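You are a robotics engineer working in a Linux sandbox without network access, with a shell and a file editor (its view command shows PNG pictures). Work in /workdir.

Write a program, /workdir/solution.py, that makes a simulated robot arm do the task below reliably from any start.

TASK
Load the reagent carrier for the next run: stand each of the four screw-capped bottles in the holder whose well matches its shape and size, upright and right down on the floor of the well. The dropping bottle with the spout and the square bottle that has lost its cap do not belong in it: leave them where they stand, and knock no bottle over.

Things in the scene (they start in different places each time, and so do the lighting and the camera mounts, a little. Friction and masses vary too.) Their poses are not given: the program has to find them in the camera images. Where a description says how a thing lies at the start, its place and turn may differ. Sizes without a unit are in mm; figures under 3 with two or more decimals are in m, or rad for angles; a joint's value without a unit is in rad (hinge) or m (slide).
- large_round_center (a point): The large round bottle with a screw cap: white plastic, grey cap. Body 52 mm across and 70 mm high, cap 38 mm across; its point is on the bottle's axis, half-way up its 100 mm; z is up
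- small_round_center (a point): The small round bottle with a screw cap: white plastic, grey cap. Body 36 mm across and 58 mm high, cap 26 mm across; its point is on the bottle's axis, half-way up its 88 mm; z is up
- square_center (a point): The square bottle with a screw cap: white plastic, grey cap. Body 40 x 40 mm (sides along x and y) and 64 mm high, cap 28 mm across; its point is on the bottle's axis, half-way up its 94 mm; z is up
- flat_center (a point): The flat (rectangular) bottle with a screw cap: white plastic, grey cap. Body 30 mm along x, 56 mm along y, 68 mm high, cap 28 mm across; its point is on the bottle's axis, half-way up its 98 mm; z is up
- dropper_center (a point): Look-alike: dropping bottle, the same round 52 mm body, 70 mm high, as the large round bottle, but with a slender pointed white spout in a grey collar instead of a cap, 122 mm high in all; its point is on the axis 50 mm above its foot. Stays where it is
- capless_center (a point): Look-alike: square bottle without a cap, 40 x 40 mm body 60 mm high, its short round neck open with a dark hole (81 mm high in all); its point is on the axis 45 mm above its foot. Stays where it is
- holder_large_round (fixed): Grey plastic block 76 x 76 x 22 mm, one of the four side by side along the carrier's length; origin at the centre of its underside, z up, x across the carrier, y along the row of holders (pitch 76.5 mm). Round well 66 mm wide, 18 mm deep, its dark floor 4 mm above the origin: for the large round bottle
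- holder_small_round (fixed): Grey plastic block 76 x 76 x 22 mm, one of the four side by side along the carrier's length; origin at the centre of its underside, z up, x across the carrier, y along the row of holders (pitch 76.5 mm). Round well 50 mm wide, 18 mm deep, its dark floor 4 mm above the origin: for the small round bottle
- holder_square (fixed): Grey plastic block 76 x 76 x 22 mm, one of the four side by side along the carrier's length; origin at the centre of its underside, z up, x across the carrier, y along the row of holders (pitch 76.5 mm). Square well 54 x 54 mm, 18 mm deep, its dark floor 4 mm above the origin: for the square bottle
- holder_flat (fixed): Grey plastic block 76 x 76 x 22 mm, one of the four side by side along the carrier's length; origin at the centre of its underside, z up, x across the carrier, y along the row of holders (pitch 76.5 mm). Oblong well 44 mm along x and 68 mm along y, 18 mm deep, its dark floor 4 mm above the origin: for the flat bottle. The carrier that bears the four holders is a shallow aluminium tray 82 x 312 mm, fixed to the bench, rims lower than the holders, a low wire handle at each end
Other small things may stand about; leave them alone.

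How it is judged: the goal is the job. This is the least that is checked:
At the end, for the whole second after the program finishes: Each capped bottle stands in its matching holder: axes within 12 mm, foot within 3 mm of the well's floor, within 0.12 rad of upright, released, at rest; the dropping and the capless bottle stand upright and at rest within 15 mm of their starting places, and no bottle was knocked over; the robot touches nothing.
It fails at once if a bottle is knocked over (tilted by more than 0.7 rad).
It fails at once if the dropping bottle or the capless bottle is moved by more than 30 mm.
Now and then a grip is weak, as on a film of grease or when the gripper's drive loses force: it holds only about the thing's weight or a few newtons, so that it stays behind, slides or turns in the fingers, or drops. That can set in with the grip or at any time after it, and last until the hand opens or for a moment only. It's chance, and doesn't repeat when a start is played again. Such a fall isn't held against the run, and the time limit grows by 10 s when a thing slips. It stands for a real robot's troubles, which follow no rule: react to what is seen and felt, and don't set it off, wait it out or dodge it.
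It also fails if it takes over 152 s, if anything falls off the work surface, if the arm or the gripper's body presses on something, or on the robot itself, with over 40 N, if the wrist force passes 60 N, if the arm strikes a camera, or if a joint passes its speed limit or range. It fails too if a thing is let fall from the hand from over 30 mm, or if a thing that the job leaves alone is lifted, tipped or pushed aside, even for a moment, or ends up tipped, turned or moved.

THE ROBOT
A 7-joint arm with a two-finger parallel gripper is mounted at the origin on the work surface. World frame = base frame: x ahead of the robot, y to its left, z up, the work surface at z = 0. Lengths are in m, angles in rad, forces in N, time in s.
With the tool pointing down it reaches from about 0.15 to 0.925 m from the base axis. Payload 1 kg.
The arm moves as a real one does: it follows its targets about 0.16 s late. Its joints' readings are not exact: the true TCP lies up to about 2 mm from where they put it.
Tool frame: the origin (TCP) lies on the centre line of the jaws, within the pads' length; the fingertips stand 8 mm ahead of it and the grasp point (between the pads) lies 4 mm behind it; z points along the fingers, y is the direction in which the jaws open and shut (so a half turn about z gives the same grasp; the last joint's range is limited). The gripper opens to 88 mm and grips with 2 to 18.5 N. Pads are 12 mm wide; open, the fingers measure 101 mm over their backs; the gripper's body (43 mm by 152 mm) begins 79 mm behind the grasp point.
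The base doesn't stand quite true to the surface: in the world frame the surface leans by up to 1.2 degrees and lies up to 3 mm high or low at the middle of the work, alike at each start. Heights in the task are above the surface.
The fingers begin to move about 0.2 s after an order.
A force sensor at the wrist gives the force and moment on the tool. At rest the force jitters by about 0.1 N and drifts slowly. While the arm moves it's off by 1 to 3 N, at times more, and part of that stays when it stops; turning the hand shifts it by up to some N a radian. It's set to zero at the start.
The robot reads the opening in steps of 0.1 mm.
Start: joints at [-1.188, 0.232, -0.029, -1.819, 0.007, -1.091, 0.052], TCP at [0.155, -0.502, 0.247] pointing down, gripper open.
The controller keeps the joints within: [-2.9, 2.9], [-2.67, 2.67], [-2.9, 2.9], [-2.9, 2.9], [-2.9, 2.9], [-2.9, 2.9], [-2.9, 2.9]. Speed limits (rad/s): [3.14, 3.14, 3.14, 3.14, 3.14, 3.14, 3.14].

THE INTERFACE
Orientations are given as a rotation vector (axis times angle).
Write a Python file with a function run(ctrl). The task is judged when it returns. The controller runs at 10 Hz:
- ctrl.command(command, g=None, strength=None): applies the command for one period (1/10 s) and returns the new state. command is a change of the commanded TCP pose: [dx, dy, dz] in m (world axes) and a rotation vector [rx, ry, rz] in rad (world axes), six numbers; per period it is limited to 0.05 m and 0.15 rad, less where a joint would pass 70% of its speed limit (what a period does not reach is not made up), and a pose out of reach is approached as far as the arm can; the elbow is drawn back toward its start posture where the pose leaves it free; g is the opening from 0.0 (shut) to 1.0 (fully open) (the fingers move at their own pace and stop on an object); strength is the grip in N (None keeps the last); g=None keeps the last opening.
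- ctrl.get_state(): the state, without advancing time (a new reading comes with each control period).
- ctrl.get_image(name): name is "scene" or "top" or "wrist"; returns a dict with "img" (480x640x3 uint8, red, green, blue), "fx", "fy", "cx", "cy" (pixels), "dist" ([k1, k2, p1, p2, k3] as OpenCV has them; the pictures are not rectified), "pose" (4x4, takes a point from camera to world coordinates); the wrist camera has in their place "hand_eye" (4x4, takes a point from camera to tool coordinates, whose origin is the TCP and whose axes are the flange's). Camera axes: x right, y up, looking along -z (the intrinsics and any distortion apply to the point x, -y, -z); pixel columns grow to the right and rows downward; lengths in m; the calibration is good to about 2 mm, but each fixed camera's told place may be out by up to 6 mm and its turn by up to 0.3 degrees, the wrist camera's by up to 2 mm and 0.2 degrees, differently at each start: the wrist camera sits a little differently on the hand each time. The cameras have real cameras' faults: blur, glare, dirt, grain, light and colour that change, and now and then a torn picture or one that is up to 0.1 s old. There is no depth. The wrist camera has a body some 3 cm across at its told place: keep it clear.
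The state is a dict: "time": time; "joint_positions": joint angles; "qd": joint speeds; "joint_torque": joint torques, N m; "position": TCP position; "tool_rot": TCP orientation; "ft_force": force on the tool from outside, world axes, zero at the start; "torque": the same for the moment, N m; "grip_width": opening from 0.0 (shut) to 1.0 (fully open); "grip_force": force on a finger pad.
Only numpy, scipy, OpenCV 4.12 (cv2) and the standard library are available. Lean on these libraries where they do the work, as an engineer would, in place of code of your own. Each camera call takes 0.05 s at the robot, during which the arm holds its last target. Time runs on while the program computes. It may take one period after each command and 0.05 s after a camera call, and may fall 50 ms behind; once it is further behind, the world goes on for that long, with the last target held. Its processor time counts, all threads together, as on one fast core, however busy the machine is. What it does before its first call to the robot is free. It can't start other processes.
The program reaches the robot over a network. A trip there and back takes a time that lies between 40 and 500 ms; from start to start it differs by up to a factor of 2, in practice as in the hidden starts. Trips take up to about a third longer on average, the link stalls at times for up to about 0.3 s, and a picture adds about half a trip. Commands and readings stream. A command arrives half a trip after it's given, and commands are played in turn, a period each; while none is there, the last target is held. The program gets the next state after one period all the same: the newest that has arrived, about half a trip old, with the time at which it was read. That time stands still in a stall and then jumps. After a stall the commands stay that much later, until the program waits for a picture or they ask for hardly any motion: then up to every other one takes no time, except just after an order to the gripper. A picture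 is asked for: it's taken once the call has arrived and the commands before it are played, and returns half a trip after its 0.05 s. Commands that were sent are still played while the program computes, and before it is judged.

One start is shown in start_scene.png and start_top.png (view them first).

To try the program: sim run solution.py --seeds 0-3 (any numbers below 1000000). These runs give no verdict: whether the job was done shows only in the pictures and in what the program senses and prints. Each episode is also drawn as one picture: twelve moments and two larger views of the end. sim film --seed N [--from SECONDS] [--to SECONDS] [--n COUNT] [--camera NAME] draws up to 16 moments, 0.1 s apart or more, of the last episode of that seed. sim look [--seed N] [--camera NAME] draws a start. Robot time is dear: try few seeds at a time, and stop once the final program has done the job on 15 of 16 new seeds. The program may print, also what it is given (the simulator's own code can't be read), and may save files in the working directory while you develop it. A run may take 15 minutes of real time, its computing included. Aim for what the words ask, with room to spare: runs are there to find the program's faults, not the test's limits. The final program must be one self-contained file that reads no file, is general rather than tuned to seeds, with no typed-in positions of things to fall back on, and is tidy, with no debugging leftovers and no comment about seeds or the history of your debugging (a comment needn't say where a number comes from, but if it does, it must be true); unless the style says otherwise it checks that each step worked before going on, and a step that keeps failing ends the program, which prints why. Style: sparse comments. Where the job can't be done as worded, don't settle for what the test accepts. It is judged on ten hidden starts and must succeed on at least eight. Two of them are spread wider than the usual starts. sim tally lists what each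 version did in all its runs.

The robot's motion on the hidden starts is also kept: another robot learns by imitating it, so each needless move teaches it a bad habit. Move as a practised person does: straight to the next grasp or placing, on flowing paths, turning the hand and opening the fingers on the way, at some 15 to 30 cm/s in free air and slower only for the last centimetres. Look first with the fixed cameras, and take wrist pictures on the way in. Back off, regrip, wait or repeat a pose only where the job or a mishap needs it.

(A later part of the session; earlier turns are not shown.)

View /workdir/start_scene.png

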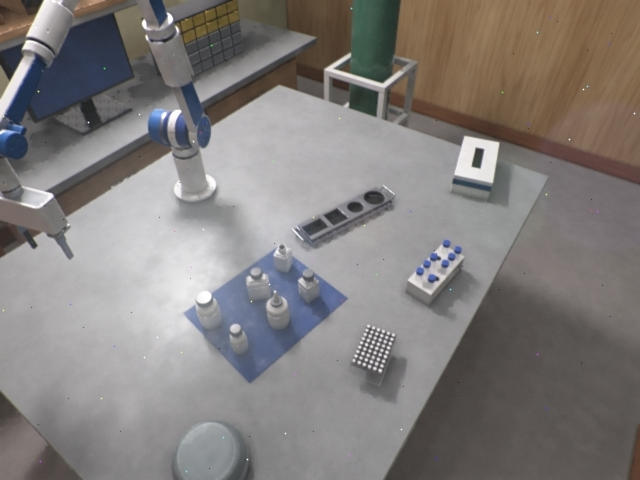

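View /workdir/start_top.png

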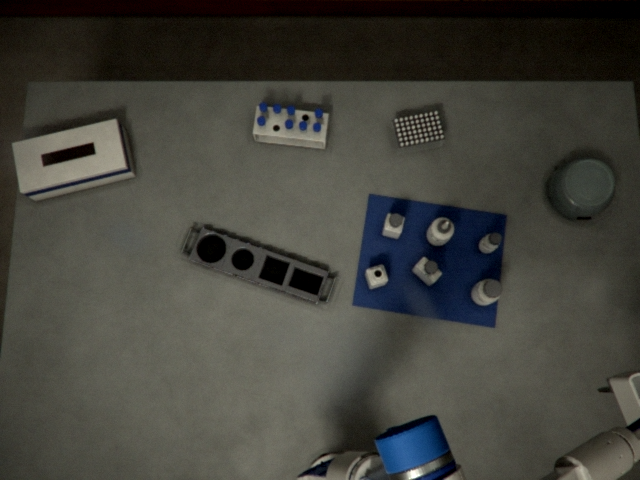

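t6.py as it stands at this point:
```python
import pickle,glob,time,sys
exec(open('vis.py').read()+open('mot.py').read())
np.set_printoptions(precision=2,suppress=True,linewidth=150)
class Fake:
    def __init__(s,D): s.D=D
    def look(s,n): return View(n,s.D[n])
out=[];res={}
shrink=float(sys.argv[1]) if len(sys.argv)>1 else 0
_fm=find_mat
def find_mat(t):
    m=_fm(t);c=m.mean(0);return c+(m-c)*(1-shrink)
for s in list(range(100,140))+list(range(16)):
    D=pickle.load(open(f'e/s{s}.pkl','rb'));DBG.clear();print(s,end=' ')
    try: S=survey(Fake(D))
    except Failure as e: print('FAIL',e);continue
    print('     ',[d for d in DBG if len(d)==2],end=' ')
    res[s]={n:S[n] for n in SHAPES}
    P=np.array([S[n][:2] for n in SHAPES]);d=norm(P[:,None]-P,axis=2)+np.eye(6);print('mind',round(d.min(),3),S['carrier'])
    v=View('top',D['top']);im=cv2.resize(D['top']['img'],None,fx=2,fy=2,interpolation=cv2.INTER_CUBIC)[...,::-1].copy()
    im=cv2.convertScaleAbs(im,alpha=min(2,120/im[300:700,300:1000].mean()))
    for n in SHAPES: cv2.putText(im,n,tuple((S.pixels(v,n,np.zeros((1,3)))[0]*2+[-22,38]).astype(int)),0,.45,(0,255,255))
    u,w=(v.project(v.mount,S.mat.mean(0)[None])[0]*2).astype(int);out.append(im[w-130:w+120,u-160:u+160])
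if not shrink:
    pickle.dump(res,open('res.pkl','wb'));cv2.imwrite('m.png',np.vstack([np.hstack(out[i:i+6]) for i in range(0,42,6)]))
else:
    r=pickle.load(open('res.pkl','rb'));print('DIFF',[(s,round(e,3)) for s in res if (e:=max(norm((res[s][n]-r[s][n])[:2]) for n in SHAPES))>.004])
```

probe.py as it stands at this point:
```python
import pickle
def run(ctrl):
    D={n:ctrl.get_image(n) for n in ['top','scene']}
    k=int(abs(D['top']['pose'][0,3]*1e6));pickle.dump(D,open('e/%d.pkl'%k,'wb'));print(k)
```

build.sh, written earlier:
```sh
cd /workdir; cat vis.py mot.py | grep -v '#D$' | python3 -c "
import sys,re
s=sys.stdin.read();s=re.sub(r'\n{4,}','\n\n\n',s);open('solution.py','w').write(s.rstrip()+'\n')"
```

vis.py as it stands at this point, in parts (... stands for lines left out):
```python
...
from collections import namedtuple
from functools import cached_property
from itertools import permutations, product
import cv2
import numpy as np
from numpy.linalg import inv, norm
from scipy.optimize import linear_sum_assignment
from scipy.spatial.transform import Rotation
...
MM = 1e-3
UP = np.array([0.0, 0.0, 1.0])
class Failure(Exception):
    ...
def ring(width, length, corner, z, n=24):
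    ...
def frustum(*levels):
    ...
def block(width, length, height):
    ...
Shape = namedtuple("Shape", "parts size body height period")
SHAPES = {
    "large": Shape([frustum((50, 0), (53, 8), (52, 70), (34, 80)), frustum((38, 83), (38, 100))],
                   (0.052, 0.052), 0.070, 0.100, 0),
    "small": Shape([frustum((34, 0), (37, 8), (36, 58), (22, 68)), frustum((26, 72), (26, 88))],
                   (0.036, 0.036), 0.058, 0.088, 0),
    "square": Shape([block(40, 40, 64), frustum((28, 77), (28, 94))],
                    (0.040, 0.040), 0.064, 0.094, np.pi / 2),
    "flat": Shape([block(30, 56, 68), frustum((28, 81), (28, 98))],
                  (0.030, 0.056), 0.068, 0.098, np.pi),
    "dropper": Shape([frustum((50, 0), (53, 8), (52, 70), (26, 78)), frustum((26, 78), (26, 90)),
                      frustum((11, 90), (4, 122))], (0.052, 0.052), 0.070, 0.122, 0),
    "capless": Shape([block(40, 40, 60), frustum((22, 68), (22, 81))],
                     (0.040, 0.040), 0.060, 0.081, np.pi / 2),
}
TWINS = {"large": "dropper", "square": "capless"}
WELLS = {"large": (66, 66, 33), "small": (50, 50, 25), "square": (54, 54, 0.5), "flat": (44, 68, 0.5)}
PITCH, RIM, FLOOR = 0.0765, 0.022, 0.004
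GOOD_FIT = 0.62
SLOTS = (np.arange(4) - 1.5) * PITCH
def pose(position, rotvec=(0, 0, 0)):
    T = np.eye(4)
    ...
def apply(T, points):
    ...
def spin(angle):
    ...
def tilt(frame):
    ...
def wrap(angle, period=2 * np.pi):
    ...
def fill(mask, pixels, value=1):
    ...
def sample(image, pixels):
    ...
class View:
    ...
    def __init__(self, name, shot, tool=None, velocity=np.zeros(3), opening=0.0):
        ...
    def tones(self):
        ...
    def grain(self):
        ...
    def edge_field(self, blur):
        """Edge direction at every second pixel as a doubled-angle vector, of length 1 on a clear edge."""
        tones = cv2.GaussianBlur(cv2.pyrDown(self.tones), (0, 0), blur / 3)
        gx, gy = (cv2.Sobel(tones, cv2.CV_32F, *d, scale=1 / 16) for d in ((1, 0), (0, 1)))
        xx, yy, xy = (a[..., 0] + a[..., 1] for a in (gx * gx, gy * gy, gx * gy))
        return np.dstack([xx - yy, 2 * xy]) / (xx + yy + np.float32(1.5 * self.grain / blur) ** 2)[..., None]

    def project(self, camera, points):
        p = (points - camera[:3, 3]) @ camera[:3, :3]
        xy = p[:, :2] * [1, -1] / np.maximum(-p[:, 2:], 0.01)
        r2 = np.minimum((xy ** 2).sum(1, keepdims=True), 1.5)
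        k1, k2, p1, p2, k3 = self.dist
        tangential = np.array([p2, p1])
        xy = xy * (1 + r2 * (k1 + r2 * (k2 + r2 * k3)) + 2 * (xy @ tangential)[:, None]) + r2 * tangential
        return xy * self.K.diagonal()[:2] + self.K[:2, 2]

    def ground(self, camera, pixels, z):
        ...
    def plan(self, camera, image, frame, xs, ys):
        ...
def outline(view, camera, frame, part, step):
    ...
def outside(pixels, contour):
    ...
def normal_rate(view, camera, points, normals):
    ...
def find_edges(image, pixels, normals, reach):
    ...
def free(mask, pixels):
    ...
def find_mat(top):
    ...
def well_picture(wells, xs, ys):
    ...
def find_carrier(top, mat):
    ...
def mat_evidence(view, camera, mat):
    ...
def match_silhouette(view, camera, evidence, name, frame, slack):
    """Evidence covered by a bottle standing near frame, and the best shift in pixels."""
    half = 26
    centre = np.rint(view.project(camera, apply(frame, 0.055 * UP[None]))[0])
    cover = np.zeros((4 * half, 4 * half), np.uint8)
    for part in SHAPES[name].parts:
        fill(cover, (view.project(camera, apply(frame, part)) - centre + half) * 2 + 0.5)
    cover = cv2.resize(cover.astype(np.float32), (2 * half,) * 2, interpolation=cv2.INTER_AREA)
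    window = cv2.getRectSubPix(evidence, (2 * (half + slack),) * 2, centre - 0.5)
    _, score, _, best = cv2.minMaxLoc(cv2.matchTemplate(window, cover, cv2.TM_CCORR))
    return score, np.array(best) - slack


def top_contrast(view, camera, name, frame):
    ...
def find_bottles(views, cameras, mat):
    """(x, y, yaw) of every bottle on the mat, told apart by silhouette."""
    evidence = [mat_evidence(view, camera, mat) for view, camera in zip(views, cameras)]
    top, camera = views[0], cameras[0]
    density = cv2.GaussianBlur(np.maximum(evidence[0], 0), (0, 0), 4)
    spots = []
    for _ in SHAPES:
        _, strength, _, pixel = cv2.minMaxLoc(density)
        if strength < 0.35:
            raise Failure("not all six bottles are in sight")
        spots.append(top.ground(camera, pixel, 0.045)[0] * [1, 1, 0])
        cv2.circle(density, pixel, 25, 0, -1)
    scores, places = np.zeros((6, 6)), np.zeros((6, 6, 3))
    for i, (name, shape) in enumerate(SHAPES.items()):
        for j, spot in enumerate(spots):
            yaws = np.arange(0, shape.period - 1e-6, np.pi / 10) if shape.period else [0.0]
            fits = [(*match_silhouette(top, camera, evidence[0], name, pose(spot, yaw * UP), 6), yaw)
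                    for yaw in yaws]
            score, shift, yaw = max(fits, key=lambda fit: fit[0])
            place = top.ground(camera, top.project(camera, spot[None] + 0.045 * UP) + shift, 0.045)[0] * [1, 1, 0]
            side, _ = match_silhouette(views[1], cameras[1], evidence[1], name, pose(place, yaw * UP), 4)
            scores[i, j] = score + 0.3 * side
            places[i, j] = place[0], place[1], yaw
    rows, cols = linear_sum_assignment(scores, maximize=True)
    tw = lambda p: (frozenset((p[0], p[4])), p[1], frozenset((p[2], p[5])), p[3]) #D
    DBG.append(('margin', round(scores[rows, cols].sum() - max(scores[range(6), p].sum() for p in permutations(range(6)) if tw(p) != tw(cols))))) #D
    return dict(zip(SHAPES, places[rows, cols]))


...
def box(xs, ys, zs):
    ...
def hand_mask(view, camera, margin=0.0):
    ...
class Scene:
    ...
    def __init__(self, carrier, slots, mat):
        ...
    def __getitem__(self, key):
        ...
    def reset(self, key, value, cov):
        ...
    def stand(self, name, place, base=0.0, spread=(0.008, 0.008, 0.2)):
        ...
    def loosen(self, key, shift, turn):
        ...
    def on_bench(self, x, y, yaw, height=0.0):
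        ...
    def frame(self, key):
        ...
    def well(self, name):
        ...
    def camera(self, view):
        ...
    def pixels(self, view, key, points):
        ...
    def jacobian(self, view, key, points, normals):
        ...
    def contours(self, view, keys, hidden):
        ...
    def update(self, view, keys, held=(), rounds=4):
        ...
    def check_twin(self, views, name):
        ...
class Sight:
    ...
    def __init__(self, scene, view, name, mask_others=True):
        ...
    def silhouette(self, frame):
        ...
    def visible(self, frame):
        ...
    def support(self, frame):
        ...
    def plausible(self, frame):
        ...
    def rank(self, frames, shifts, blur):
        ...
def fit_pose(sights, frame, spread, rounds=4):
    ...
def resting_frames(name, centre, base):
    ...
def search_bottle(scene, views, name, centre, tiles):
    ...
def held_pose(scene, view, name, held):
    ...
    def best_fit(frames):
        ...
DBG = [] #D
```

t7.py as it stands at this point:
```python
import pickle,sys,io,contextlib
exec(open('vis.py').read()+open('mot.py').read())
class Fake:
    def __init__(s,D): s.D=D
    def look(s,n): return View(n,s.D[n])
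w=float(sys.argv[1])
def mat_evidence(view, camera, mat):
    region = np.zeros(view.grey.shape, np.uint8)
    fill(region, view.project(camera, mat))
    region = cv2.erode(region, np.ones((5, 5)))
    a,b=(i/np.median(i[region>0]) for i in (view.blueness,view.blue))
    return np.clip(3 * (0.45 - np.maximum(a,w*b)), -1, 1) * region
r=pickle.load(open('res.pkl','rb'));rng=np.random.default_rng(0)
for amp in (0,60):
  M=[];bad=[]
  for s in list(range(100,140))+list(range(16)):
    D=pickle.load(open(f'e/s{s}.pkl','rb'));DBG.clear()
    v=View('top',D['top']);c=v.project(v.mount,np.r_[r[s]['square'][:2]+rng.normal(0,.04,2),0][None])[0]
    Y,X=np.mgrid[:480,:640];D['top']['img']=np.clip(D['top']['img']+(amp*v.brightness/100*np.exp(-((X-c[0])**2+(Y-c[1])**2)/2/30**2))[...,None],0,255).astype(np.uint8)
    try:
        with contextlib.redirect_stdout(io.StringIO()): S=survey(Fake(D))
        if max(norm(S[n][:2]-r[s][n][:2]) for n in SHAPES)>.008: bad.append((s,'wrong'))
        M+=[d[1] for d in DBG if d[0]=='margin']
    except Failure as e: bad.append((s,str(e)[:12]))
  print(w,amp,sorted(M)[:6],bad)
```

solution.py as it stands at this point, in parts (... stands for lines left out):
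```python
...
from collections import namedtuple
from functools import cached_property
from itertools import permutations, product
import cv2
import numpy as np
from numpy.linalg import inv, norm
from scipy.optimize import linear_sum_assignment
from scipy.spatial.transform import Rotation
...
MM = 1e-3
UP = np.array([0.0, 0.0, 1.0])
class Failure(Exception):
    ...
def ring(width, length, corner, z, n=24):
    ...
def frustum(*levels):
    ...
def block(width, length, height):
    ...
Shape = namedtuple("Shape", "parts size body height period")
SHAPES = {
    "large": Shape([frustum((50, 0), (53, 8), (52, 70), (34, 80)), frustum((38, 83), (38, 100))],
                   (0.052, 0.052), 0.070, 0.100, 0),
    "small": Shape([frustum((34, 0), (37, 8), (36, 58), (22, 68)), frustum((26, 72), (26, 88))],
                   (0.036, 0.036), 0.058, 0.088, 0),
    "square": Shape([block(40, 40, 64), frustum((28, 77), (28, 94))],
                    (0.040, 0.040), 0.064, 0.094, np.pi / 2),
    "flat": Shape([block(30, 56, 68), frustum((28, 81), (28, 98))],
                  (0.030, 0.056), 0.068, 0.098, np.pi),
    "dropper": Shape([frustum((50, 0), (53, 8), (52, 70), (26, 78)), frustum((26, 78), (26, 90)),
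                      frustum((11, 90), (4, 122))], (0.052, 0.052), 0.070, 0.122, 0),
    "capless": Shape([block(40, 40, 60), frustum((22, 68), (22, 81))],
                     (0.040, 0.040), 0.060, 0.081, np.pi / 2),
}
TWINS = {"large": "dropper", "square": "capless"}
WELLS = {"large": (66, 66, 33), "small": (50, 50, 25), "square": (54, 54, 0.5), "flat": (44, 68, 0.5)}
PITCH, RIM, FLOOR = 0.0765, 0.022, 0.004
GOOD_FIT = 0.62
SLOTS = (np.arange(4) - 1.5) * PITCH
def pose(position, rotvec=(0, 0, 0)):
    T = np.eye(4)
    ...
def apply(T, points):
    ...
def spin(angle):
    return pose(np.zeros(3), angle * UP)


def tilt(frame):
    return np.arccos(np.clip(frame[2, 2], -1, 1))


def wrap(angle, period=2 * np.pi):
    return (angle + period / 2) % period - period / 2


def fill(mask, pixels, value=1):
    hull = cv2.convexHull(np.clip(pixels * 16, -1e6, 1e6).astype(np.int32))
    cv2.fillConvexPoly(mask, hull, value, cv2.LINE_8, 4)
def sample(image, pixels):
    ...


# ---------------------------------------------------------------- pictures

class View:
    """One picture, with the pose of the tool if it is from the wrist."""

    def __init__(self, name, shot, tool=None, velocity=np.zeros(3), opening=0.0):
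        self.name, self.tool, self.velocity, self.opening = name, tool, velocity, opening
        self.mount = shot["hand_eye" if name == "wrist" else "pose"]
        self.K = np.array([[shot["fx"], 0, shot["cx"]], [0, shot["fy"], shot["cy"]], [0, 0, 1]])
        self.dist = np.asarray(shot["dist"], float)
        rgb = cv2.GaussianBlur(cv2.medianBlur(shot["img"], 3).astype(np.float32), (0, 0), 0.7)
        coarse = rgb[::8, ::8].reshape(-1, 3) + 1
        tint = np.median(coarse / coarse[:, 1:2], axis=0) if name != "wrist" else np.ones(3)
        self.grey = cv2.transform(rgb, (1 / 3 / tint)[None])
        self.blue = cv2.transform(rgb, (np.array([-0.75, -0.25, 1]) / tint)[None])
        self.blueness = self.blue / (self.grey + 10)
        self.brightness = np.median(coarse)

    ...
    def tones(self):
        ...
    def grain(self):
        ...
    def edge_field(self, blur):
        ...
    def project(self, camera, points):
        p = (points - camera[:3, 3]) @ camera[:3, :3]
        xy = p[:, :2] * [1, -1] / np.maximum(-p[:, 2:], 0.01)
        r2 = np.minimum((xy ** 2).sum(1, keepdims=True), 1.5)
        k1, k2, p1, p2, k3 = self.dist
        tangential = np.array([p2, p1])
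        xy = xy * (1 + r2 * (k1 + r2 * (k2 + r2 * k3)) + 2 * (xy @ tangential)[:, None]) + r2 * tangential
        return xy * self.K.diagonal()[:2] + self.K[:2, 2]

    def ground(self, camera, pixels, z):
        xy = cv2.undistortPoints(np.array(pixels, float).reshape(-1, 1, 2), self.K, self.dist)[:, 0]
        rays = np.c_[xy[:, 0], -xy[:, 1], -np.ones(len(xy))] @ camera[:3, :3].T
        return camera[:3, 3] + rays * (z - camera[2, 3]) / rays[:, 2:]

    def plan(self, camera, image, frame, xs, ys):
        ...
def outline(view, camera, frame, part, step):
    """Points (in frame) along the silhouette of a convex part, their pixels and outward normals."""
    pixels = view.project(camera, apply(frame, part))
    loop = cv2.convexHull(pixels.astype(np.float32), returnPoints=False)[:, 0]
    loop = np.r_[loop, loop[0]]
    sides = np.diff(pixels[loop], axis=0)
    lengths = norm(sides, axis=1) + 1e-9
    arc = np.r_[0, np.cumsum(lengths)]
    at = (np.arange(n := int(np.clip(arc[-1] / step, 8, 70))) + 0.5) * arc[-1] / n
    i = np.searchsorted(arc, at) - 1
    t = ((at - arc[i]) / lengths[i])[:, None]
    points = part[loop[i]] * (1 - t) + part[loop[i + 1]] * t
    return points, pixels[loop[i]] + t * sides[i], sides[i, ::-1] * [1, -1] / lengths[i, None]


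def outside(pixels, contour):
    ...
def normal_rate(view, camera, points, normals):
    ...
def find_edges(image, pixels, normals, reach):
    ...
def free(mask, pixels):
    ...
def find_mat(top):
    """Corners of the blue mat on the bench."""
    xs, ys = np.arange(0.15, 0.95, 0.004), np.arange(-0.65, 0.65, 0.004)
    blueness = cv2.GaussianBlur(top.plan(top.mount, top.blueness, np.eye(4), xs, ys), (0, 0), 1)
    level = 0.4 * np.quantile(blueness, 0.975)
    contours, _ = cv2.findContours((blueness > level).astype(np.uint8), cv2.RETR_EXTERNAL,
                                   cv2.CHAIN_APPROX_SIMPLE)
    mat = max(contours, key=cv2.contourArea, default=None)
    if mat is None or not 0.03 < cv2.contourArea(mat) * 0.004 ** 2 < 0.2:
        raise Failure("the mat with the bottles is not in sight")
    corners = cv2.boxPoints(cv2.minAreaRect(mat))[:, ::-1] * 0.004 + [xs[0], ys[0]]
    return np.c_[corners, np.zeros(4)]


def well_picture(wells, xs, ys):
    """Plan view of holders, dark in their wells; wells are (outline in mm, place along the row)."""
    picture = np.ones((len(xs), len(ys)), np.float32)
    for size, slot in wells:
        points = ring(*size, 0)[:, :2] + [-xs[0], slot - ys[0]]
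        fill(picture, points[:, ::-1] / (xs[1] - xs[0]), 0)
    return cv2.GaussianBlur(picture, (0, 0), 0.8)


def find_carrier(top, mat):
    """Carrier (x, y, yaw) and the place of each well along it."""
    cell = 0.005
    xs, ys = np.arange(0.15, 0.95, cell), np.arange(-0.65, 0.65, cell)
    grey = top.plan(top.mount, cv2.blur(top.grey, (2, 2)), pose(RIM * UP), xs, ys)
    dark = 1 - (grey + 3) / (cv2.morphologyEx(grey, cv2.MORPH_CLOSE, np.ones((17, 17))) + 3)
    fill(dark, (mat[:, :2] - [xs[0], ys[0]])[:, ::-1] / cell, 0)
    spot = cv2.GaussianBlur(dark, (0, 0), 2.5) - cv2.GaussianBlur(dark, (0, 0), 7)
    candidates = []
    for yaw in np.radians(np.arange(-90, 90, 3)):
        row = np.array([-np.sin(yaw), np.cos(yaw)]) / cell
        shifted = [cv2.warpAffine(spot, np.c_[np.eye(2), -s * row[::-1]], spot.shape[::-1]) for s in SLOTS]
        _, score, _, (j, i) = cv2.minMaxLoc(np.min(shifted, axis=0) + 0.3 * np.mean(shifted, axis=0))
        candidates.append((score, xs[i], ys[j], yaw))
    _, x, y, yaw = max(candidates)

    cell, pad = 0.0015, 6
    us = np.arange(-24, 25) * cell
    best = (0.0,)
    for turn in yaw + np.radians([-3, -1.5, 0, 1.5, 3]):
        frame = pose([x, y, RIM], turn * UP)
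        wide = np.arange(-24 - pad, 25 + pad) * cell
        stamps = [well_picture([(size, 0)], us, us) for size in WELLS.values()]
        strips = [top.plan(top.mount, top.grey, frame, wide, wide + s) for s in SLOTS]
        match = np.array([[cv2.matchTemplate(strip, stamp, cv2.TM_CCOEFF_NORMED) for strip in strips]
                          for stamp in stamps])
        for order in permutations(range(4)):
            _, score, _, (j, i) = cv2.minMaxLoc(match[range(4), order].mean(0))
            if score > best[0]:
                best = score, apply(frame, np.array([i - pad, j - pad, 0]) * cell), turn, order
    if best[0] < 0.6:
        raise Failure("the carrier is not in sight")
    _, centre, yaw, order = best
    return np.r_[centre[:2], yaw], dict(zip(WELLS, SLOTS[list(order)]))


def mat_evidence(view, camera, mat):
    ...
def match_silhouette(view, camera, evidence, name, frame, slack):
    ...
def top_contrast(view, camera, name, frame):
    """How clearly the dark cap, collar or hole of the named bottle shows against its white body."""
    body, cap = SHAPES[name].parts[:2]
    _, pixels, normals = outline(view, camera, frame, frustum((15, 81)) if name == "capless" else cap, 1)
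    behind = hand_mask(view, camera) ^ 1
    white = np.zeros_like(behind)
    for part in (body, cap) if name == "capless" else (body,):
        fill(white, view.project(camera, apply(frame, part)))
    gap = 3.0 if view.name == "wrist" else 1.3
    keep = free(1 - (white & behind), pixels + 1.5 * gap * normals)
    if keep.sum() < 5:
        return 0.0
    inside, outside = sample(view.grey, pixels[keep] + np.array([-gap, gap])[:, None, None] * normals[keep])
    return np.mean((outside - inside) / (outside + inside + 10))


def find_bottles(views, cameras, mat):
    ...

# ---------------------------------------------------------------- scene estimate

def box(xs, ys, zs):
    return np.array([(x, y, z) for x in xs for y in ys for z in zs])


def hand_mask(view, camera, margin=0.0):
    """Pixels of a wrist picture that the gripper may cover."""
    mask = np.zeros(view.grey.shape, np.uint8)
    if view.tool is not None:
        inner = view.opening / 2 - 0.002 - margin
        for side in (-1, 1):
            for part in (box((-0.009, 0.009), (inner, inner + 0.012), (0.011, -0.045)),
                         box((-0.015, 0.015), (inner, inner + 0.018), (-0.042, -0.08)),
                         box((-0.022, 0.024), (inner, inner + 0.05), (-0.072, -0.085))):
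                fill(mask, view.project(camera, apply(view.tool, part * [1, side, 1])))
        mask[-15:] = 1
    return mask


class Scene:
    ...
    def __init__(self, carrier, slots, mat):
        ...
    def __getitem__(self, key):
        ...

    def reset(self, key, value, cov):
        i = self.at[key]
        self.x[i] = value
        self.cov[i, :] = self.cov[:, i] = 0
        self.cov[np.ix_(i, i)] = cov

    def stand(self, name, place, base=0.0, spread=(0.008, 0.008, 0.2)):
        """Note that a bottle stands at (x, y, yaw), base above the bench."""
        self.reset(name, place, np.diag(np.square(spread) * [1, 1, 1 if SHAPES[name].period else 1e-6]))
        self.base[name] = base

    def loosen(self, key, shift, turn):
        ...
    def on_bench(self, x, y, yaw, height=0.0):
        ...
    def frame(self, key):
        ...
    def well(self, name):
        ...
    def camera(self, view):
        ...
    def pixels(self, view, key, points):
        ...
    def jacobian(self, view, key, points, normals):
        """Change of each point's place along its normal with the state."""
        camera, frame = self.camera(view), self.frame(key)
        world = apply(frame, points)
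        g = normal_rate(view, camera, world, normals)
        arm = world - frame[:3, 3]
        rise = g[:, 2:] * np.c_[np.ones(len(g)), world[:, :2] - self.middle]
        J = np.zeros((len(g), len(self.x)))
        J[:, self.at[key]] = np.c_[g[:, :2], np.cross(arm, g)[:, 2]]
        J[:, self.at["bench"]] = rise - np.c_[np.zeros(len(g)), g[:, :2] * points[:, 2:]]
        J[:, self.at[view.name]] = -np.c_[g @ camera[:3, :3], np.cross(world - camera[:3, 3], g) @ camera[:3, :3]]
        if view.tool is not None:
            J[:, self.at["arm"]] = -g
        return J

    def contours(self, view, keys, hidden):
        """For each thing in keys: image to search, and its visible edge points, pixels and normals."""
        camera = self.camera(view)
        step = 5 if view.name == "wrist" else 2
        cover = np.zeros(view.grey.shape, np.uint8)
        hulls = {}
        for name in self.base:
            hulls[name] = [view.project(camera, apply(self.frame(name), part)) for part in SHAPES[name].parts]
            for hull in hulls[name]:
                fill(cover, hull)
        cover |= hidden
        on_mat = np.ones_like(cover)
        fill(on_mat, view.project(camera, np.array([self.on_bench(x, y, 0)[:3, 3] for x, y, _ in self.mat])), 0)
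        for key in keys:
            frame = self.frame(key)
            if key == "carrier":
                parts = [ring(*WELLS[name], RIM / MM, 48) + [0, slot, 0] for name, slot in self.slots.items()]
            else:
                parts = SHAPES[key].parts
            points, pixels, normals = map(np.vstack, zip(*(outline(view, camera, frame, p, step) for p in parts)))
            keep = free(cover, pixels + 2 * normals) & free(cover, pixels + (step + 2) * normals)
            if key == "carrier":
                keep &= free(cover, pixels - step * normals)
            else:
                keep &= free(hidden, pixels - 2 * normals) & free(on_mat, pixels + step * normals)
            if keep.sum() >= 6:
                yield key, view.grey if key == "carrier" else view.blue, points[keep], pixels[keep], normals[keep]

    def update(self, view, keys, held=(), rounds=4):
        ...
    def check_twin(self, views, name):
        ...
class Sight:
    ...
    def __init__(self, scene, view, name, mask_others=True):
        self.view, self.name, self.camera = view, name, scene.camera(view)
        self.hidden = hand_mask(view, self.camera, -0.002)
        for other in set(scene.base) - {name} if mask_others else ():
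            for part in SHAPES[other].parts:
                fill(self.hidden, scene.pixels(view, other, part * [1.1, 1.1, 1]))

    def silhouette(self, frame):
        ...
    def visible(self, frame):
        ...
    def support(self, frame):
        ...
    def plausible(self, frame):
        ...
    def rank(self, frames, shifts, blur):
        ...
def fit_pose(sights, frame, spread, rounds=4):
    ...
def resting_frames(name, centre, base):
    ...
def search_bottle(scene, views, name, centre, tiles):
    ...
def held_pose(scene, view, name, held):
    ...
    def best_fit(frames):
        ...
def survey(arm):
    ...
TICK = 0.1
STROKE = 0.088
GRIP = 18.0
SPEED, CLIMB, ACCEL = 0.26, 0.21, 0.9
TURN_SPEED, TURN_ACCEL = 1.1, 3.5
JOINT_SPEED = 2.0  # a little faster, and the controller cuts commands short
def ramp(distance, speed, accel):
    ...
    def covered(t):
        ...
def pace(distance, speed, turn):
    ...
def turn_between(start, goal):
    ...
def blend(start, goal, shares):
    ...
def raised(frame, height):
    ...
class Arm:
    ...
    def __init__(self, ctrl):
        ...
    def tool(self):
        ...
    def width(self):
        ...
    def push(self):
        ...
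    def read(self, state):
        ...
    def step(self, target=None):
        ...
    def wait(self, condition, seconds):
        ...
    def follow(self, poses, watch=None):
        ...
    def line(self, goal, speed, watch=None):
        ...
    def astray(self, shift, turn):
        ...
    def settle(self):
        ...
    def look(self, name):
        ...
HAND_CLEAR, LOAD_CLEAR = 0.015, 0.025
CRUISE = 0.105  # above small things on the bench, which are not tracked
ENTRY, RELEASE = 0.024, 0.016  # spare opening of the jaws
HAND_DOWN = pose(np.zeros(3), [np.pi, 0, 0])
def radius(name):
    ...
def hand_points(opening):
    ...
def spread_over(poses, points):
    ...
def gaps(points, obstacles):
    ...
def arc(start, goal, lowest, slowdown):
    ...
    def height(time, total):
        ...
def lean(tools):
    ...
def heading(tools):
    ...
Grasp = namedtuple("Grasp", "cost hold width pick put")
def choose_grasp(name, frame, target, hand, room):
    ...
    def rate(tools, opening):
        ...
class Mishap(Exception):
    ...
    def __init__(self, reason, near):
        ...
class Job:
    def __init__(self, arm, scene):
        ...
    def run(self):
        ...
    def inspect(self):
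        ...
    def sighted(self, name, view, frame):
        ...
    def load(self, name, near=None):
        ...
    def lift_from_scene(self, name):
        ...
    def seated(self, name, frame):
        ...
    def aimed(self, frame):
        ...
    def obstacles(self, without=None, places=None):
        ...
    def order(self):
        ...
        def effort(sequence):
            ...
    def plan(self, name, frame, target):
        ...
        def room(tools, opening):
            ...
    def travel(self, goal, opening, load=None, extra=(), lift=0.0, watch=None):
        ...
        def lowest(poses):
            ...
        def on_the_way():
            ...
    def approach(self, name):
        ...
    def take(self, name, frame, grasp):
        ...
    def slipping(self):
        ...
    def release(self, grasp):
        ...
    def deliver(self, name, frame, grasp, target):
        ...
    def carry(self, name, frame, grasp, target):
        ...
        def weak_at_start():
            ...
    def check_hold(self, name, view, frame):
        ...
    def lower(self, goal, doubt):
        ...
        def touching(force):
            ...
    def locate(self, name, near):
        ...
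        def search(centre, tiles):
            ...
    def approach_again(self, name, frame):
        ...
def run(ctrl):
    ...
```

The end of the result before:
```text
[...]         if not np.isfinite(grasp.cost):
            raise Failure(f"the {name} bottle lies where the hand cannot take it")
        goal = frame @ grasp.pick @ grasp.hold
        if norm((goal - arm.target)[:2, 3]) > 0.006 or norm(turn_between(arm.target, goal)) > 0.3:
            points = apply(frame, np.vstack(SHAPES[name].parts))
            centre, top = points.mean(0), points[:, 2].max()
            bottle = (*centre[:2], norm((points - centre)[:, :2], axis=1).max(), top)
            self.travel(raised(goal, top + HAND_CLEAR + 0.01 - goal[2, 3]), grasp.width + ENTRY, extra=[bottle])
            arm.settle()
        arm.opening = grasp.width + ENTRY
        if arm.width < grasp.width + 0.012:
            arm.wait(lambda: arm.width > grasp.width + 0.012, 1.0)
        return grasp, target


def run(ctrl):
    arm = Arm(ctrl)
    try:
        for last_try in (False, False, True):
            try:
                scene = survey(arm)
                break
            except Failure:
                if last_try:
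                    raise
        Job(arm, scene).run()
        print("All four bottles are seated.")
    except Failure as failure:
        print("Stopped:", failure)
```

```bash
cd /workdir; python3 - <<'E'
s=open('vis.py').read()
def rep(a,b):
    global s
    assert a in s,a
    s=s.replace(a,b)
a=s.index("        xy = p[:, :2] * [1, -1] / np.max");b=s.index("    def ground(")
s=s[:a]+'''        rays = np.ones_like(p)
        rays[:, :2] = np.clip(p[:, :2] * [1, -1] / np.maximum(-p[:, 2:], 0.01), -1, 1)
        return cv2.projectPoints(rays, np.zeros(3), np.zeros(3), self.K, self.dist)[0][:, 0]

'''+s[b:]
a=s.index("def well_picture");b=s.index("def find_carrier")
s=s[:a]+'''def well_stamp(size, cell, half):
    """Plan view of a holder, dark in its well."""
    picture = np.ones((2 * half + 1,) * 2, np.float32)
    fill(picture, ring(*size, 0)[:, 1::-1] / cell + half, 0)
    return cv2.GaussianBlur(picture, (0, 0), 0.8)


'''+s[b:]
rep('''    cell, pad = 0.0015, 6
    us = np.arange(-24, 25) * cell
''','''    cell, half, pad = 0.0015, 24, 6
    stamps = [well_stamp(size, cell, half) for size in WELLS.values()]
    wide = np.arange(-half - pad, half + pad + 1) * cell
''')
rep('''        wide = np.arange(-24 - pad, 25 + pad) * cell
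        stamps = [well_picture([(size, 0)], us, us) for size in WELLS.values()]
''','')
rep('''    level = 0.4 * np.quantile(blueness, 0.975)
    contours, _ = cv2.findContours((blueness > level).astype(np.uint8), cv2.RETR_EXTERNAL,
                                   cv2.CHAIN_APPROX_SIMPLE)
''','''    blue = (blueness > 0.4 * np.quantile(blueness, 0.975)).astype(np.uint8)
    blue = cv2.morphologyEx(blue, cv2.MORPH_OPEN, np.ones((5, 5)))
    contours, _ = cv2.findContours(blue, cv2.RETR_EXTERNAL, cv2.CHAIN_APPROX_SIMPLE)
''')
rep('''        hulls = {}
        for name in self.base:
            hulls[name] = [view.project(camera, apply(self.frame(name), part)) for part in SHAPES[name].parts]
            for hull in hulls[name]:
                fill(cover, hull)
''','''        for name in self.base:
            for part in SHAPES[name].parts:
                fill(cover, view.project(camera, apply(self.frame(name), part)))
''')
rep("on_mat = np.ones_like(cover)","off_mat = np.ones_like(cover)");rep("fill(on_mat,","fill(off_mat,");rep("free(on_mat,","free(off_mat,")
rep("def hand_mask(view, camera, margin=0.0):","def hand_mask(view, camera, margin=0.002):");rep("view.opening / 2 - 0.002 - margin","view.opening / 2 - margin");rep("hand_mask(view, self.camera, -0.002)","hand_mask(view, self.camera, margin=0.0)")
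rep('''def wrap(angle, period=2 * np.pi):
    return (angle + period / 2) % period - period / 2''','''def wrap(angle):
    return (angle + np.pi) % (2 * np.pi) - np.pi''')
rep('''    arc = np.r_[0, np.cumsum(lengths)]
    at = (np.arange(n := int(np.clip(arc[-1] / step, 8, 70))) + 0.5) * arc[-1] / n
    i = np.searchsorted(arc, at) - 1
    t = ((at - arc[i])''','''    along = np.r_[0, np.cumsum(lengths)]
    n = int(np.clip(along[-1] / step, 8, 70))
    at = (np.arange(n) + 0.5) * along[-1] / n
    i = np.searchsorted(along, at) - 1
    t = ((at - along[i])''')
rep("inside, outside = sample(","inner, outer = sample(");rep("(outside - inside) / (outside + inside + 10)","(outer - inner) / (outer + inner + 10)")
rep("    behind = hand_mask(view, camera) ^ 1\n    white = np.zeros_like(behind)\n","    white = np.zeros(view.grey.shape, np.uint8)\n")
rep("free(1 - (white & behind),","free((1 - white) | hand_mask(view, camera),")
rep("def stand(self, name, place, base=0.0, spread=(0.008, 0.008, 0.2)):","def stand(self, name, place, base=0.0):")
rep("np.diag(np.square(spread) * [1, 1, 1 if SHAPES[name].period else 1e-6])","np.diag(np.square([0.008, 0.008, 0.2 if SHAPES[name].period else 2e-4]))")
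rep("def __init__(self, name, shot, tool=None, velocity=np.zeros(3), opening=0.0):","def __init__(self, name, shot, tool=None, velocity=None, opening=None):")
rep("        arm = world - frame[:3, 3]\n","        lever = world - frame[:3, 3]\n");rep("np.cross(arm, g)","np.cross(lever, g)")
rep("    loop = cv2.convexHull(pixels.astype(np.float32), returnPoints=False)[:, 0]\n","    loop = cv2.convexHull(pixels.astype(np.float32), returnPoints=False)[:, 0]\n")
rep("lengths = norm(sides, axis=1) + 1e-9","lengths = norm(sides, axis=1) + 1e-9")
open('vis.py','w').write(s)
E
cp res.pkl res0.pkl; time (OMP_NUM_THREADS=1 python3 t6.py | grep -c FAIL); python3 -c "
import pickle,numpy as np
a,b=(pickle.load(open(f,'rb')) for f in ('res0.pkl','res.pkl'));print(len(b),max(np.abs(a[s][n]-b[s][n])[:2].max() for s in a for n in a[s]))"
bash build.sh; sim run solution.py --seeds 200-203
```

```text
0
56 0.00027345277305890203
seed 200: ran (40.96 s, 1.52 s of it while the program computed)
  peaks (forces smoothed over 0.04 s; joint_speed as a share of its limit): {'wrist_N': 10.04, 'joint_speed': 0.3}
  printed:
    small bottle: slipped out of the hand
    All four bottles are seated.
seed 201: ran (37.83 s, 1.3 s of it while the program computed)
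  peaks (forces smoothed over 0.04 s; joint_speed as a share of its limit): {'wrist_N': 14.85, 'joint_speed': 0.23}
  printed:
    All four bottles are seated.
seed 202: ran (37.39 s, 1.86 s of it while the program computed)
  peaks (forces smoothed over 0.04 s; joint_speed as a share of its limit): {'wrist_N': 16.17, 'joint_speed': 0.28}
  printed:
    All four bottles are seated.
seed 203: ran (39.4 s, 1.41 s of it while the program computed)
  peaks (forces smoothed over 0.04 s; joint_speed as a share of its limit): {'wrist_N': 17.11, 'joint_speed': 0.23}
  printed:
    square bottle: slipped out of the hand
    All four bottles are seated.
seed 200 drawn, picture: /workdir/pics/film_78_200.png
seed 201 drawn, picture: /workdir/pics/film_78_201.png
seed 202 drawn, picture: /workdir/pics/film_78_202.png
seed 203 drawn, picture: /workdir/pics/film_78_203.png
4 run

real	2m35.392s
user	1m35.592s
sys	0m41.833s
```

```bash
cd /workdir; cat > ends.py <<'E'
import cv2,sys,glob,numpy as np
I=[]
for s in sys.argv[1:]:
    f=sorted(glob.glob(f'pics/film_*_{s}.png'),key=lambda f:int(f.split('_')[1]))[-1];i=cv2.imread(f)
    a=np.hstack([cv2.resize(i[675:,:600],(400,300),interpolation=cv2.INTER_AREA),i[750:1050,680:1160]]);cv2.putText(a,s,(5,40),0,.8,(0,0,255),2);I.append(a)
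cv2.imwrite('m.png',np.vstack([np.hstack(I[i:i+2]) for i in range(0,len(I),2)]))
E
python3 ends.py 200 201 202 203
```

View /workdir/m.png

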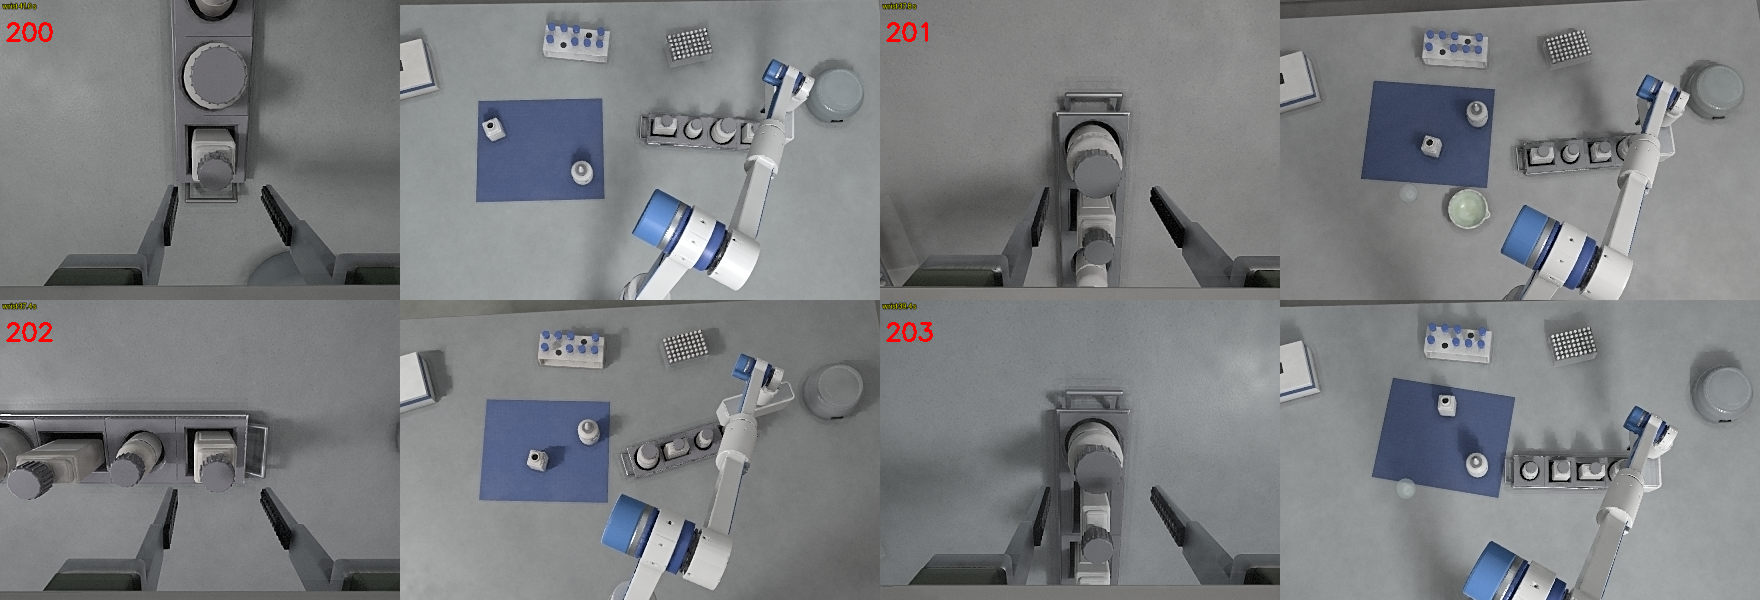

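```bash
cd /workdir; python3 - <<'E'
s=open('vis.py').read()
a=s.index("        rays = np.ones_like(p)");b=s.index("    def ground(")
s=s[:a]+'''        xy = p[:, :2] * [1, -1] / np.maximum(-p[:, 2:], 0.01)
        r2 = np.minimum((xy ** 2).sum(1, keepdims=True), 1.5)
        k1, k2, p1, p2, k3 = self.dist
        tangential = np.array([p2, p1])
        xy = xy * (1 + r2 * (k1 + r2 * (k2 + r2 * k3)) + 2 * (xy @ tangential)[:, None]) + r2 * tangential
        return xy * self.K.diagonal()[:2] + self.K[:2, 2]

'''+s[b:]
s=s.replace("    def project(self, camera, points):\n",'    def project(self, camera, points):\n        """Pixels of world points; cv2.projectPoints is too slow for the control period."""\n')
open('vis.py','w').write(s)
E
sim run probe.py --seeds 201,203 | grep -v peaks | paste - - - | awk '/seed/{gsub(":","",$2); print $2,$NF}' | while read s k; do mv e/$k.pkl e/s$s.pkl; done
cat > t8.py <<'E'
import pickle
exec(open('vis.py').read())
o=[]
for s in [201,203,4,105,127,120]:
    D=pickle.load(open(f'e/s{s}.pkl','rb'));v=View('top',D['top']);m=find_mat(v);c=m.mean(0);m2=c+(m-c)*1.0
    e=mat_evidence(v,v.mount,m);d=cv2.GaussianBlur(np.maximum(e,0),(0,0),4);L=[]
    for _ in range(8):
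        _,a,_,p=cv2.minMaxLoc(d);L.append(round(a,2));cv2.circle(d,p,25,0,-1)
    print(s,L);u,w=v.project(v.mount,c[None])[0].astype(int)
    o.append(cv2.resize(np.vstack([D['top']['img'][w-80:w+90,u-90:u+90,::-1],np.dstack([(e[w-80:w+90,u-90:u+90]*127+128).astype(np.uint8)]*3)]),None,fx=1.7,fy=1.7))
cv2.imwrite('m.png',np.hstack(o))
E
python3 t8.py; sim film --seed 203 --from 3 --to 33 --n 16
```

View /workdir/m.png

View /workdir/pics/film_78_200.png

```text
201 [1.0, 1.0, 0.98, 0.98, 0.96, 0.94, 0.01, 0.01]
203 [1.0, 1.0, 0.99, 0.99, 0.99, 0.96, 0.07, 0.01]
4 [1.0, 0.99, 0.99, 0.98, 0.95, 0.95, 0.03, 0.02]
105 [0.99, 0.99, 0.97, 0.97, 0.97, 0.91, 0.66, 0.04]
127 [1.0, 1.0, 0.99, 0.98, 0.98, 0.92, 0.02, 0.02]
120 [1.0, 0.99, 0.98, 0.98, 0.97, 0.93, 0.01, 0.01]
picture: /workdir/pics/part_0_203.png
```

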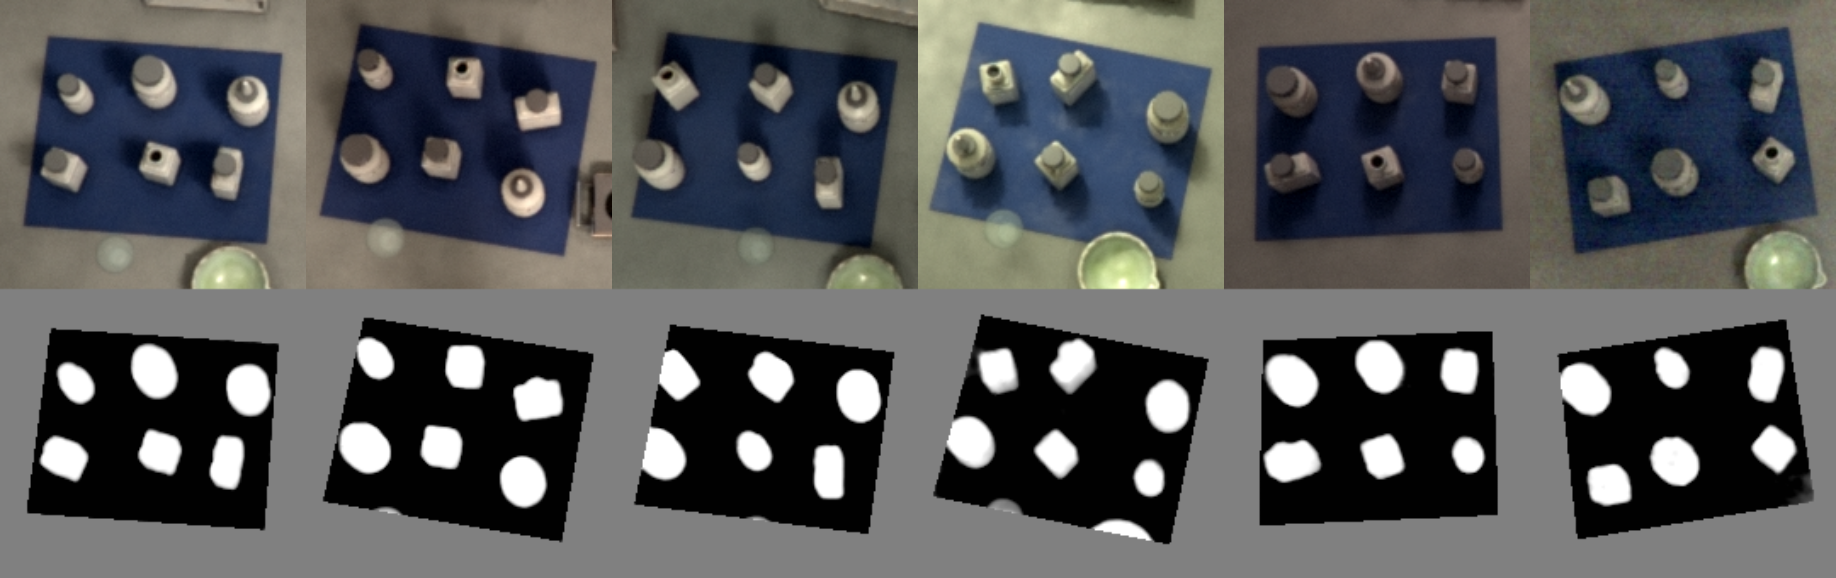

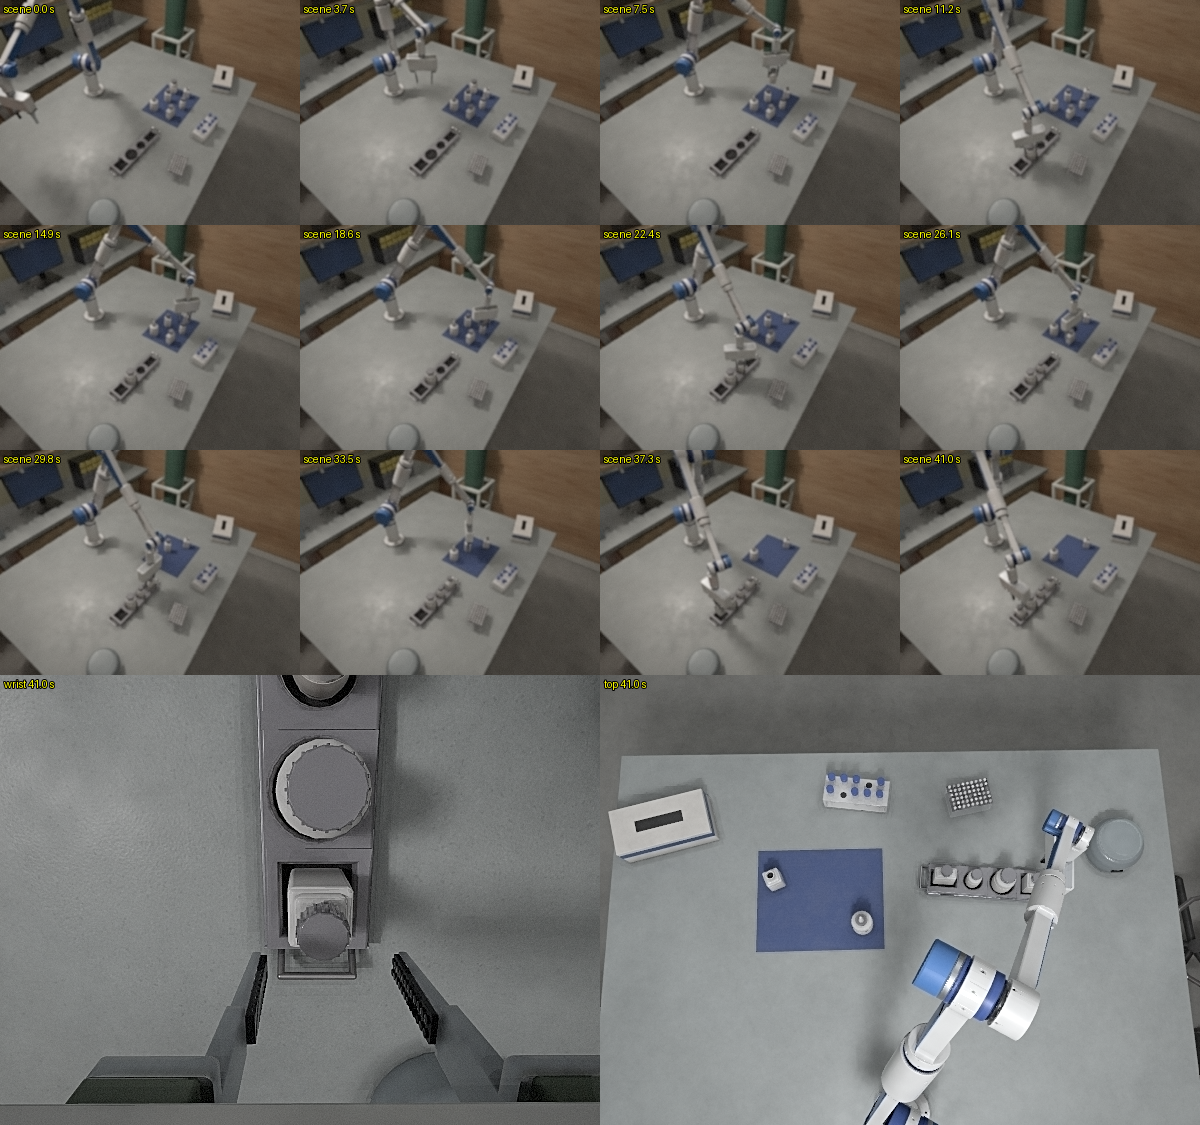

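```bash
cd /workdir; python3 - <<'E'
s=open('vis.py').read()
def rep(a,b):
    global s
    assert a in s,a
    s=s.replace(a,b)
rep('''    for _ in SHAPES:
        _, strength, _, pixel = cv2.minMaxLoc(density)
        if strength < 0.35:
            raise Failure("not all six bottles are in sight")
''','''    while len(spots) < 10:
        _, strength, _, pixel = cv2.minMaxLoc(density)
        if strength < 0.35:
            break
''')
rep('''    scores, places = np.zeros((6, 6)), np.zeros((6, 6, 3))
''','''    if len(spots) < len(SHAPES):
        raise Failure("not all six bottles are in sight")
    scores, places = np.zeros((len(SHAPES), len(spots))), np.zeros((len(SHAPES), len(spots), 3))
''')
rep('''    window = cv2.getRectSubPix(''','''    cover -= 0.4 * cv2.dilate(cover, np.ones((7, 7)))
    window = cv2.getRectSubPix(''')
rep('"""Evidence covered by a bottle standing near frame, and the best shift in pixels."""','"""How well a bottle near frame, with mat around it, explains the evidence, and the best shift in pixels."""')
open('vis.py','w').write(s)
E
cat > t7.py <<'E'
import pickle,sys,io,contextlib
exec(open('vis.py').read()+open('mot.py').read())
class Fake:
    def __init__(s,D): s.D=D
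    def look(s,n): return View(n,s.D[n])
mode=sys.argv[1]
_fm=find_mat
if mode=='shrink':
    def find_mat(t):
        m=_fm(t);c=m.mean(0);return c+(m-c)*.85
r=pickle.load(open('res0.pkl','rb'));rng=np.random.default_rng(0);M=[];bad=[]
for s in r:
    D=pickle.load(open(f'e/s{s}.pkl','rb'));DBG.clear()
    v=View('top',D['top']);c=v.project(v.mount,np.r_[r[s]['square'][:2]+rng.normal(0,.04,2),0][None])[0]
    if mode=='glare':
        Y,X=np.mgrid[:480,:640];D['top']['img']=np.clip(D['top']['img']+(.6*v.brightness*np.exp(-((X-c[0])**2+(Y-c[1])**2)/2/30**2))[...,None],0,255).astype(np.uint8)
    if mode=='dish':
        P=np.array([p[:2] for p in r[s].values()]);m=_fm(v);y=P[:,1].mean()+rng.uniform(-.08,.08);x=.2
        while norm(P-[x,y],axis=1).min()>.095 and x<.5:x+=.002
        for n in D:
            w=View(n,D[n]);D[n]['img']=D[n]['img'].copy();fill(D[n]['img'],w.project(w.mount,frustum((50,0),(105,38))+[x,y,0]),tuple(1.4*np.median(D[n]['img'].reshape(-1,3),0)))
    try:
        with contextlib.redirect_stdout(io.StringIO()): S=survey(Fake(D))
        if max(norm(S[n][:2]-r[s][n][:2]) for n in SHAPES)>.008: bad.append((s,'wrong',round(max(norm(S[n][:2]-r[s][n][:2]) for n in SHAPES),3)))
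        M+=[d[1] for d in DBG if d[0]=='margin']
    except Failure as e: bad.append((s,str(e)[:12]))
print(mode,sorted(M)[:6],bad)
E
sed -i 's/for p in permutations(range(6)) if tw/for p in permutations(range(len(spots)),6) if tw/' vis.py
for w in plain glare dish shrink; do OMP_NUM_THREADS=1 python3 t7.py $w & done; wait
```

```text
plain [56, 72, 77, 78, 85, 88] []
shrink [2, 16, 19, 29, 31, 33] []
glare [52, 57, 62, 67, 72, 75] []
dish [13, 16, 23, 49, 53, 56] [(123, 'wrong', np.float64(0.249)), (125, 'wrong', np.float64(0.189))]
```

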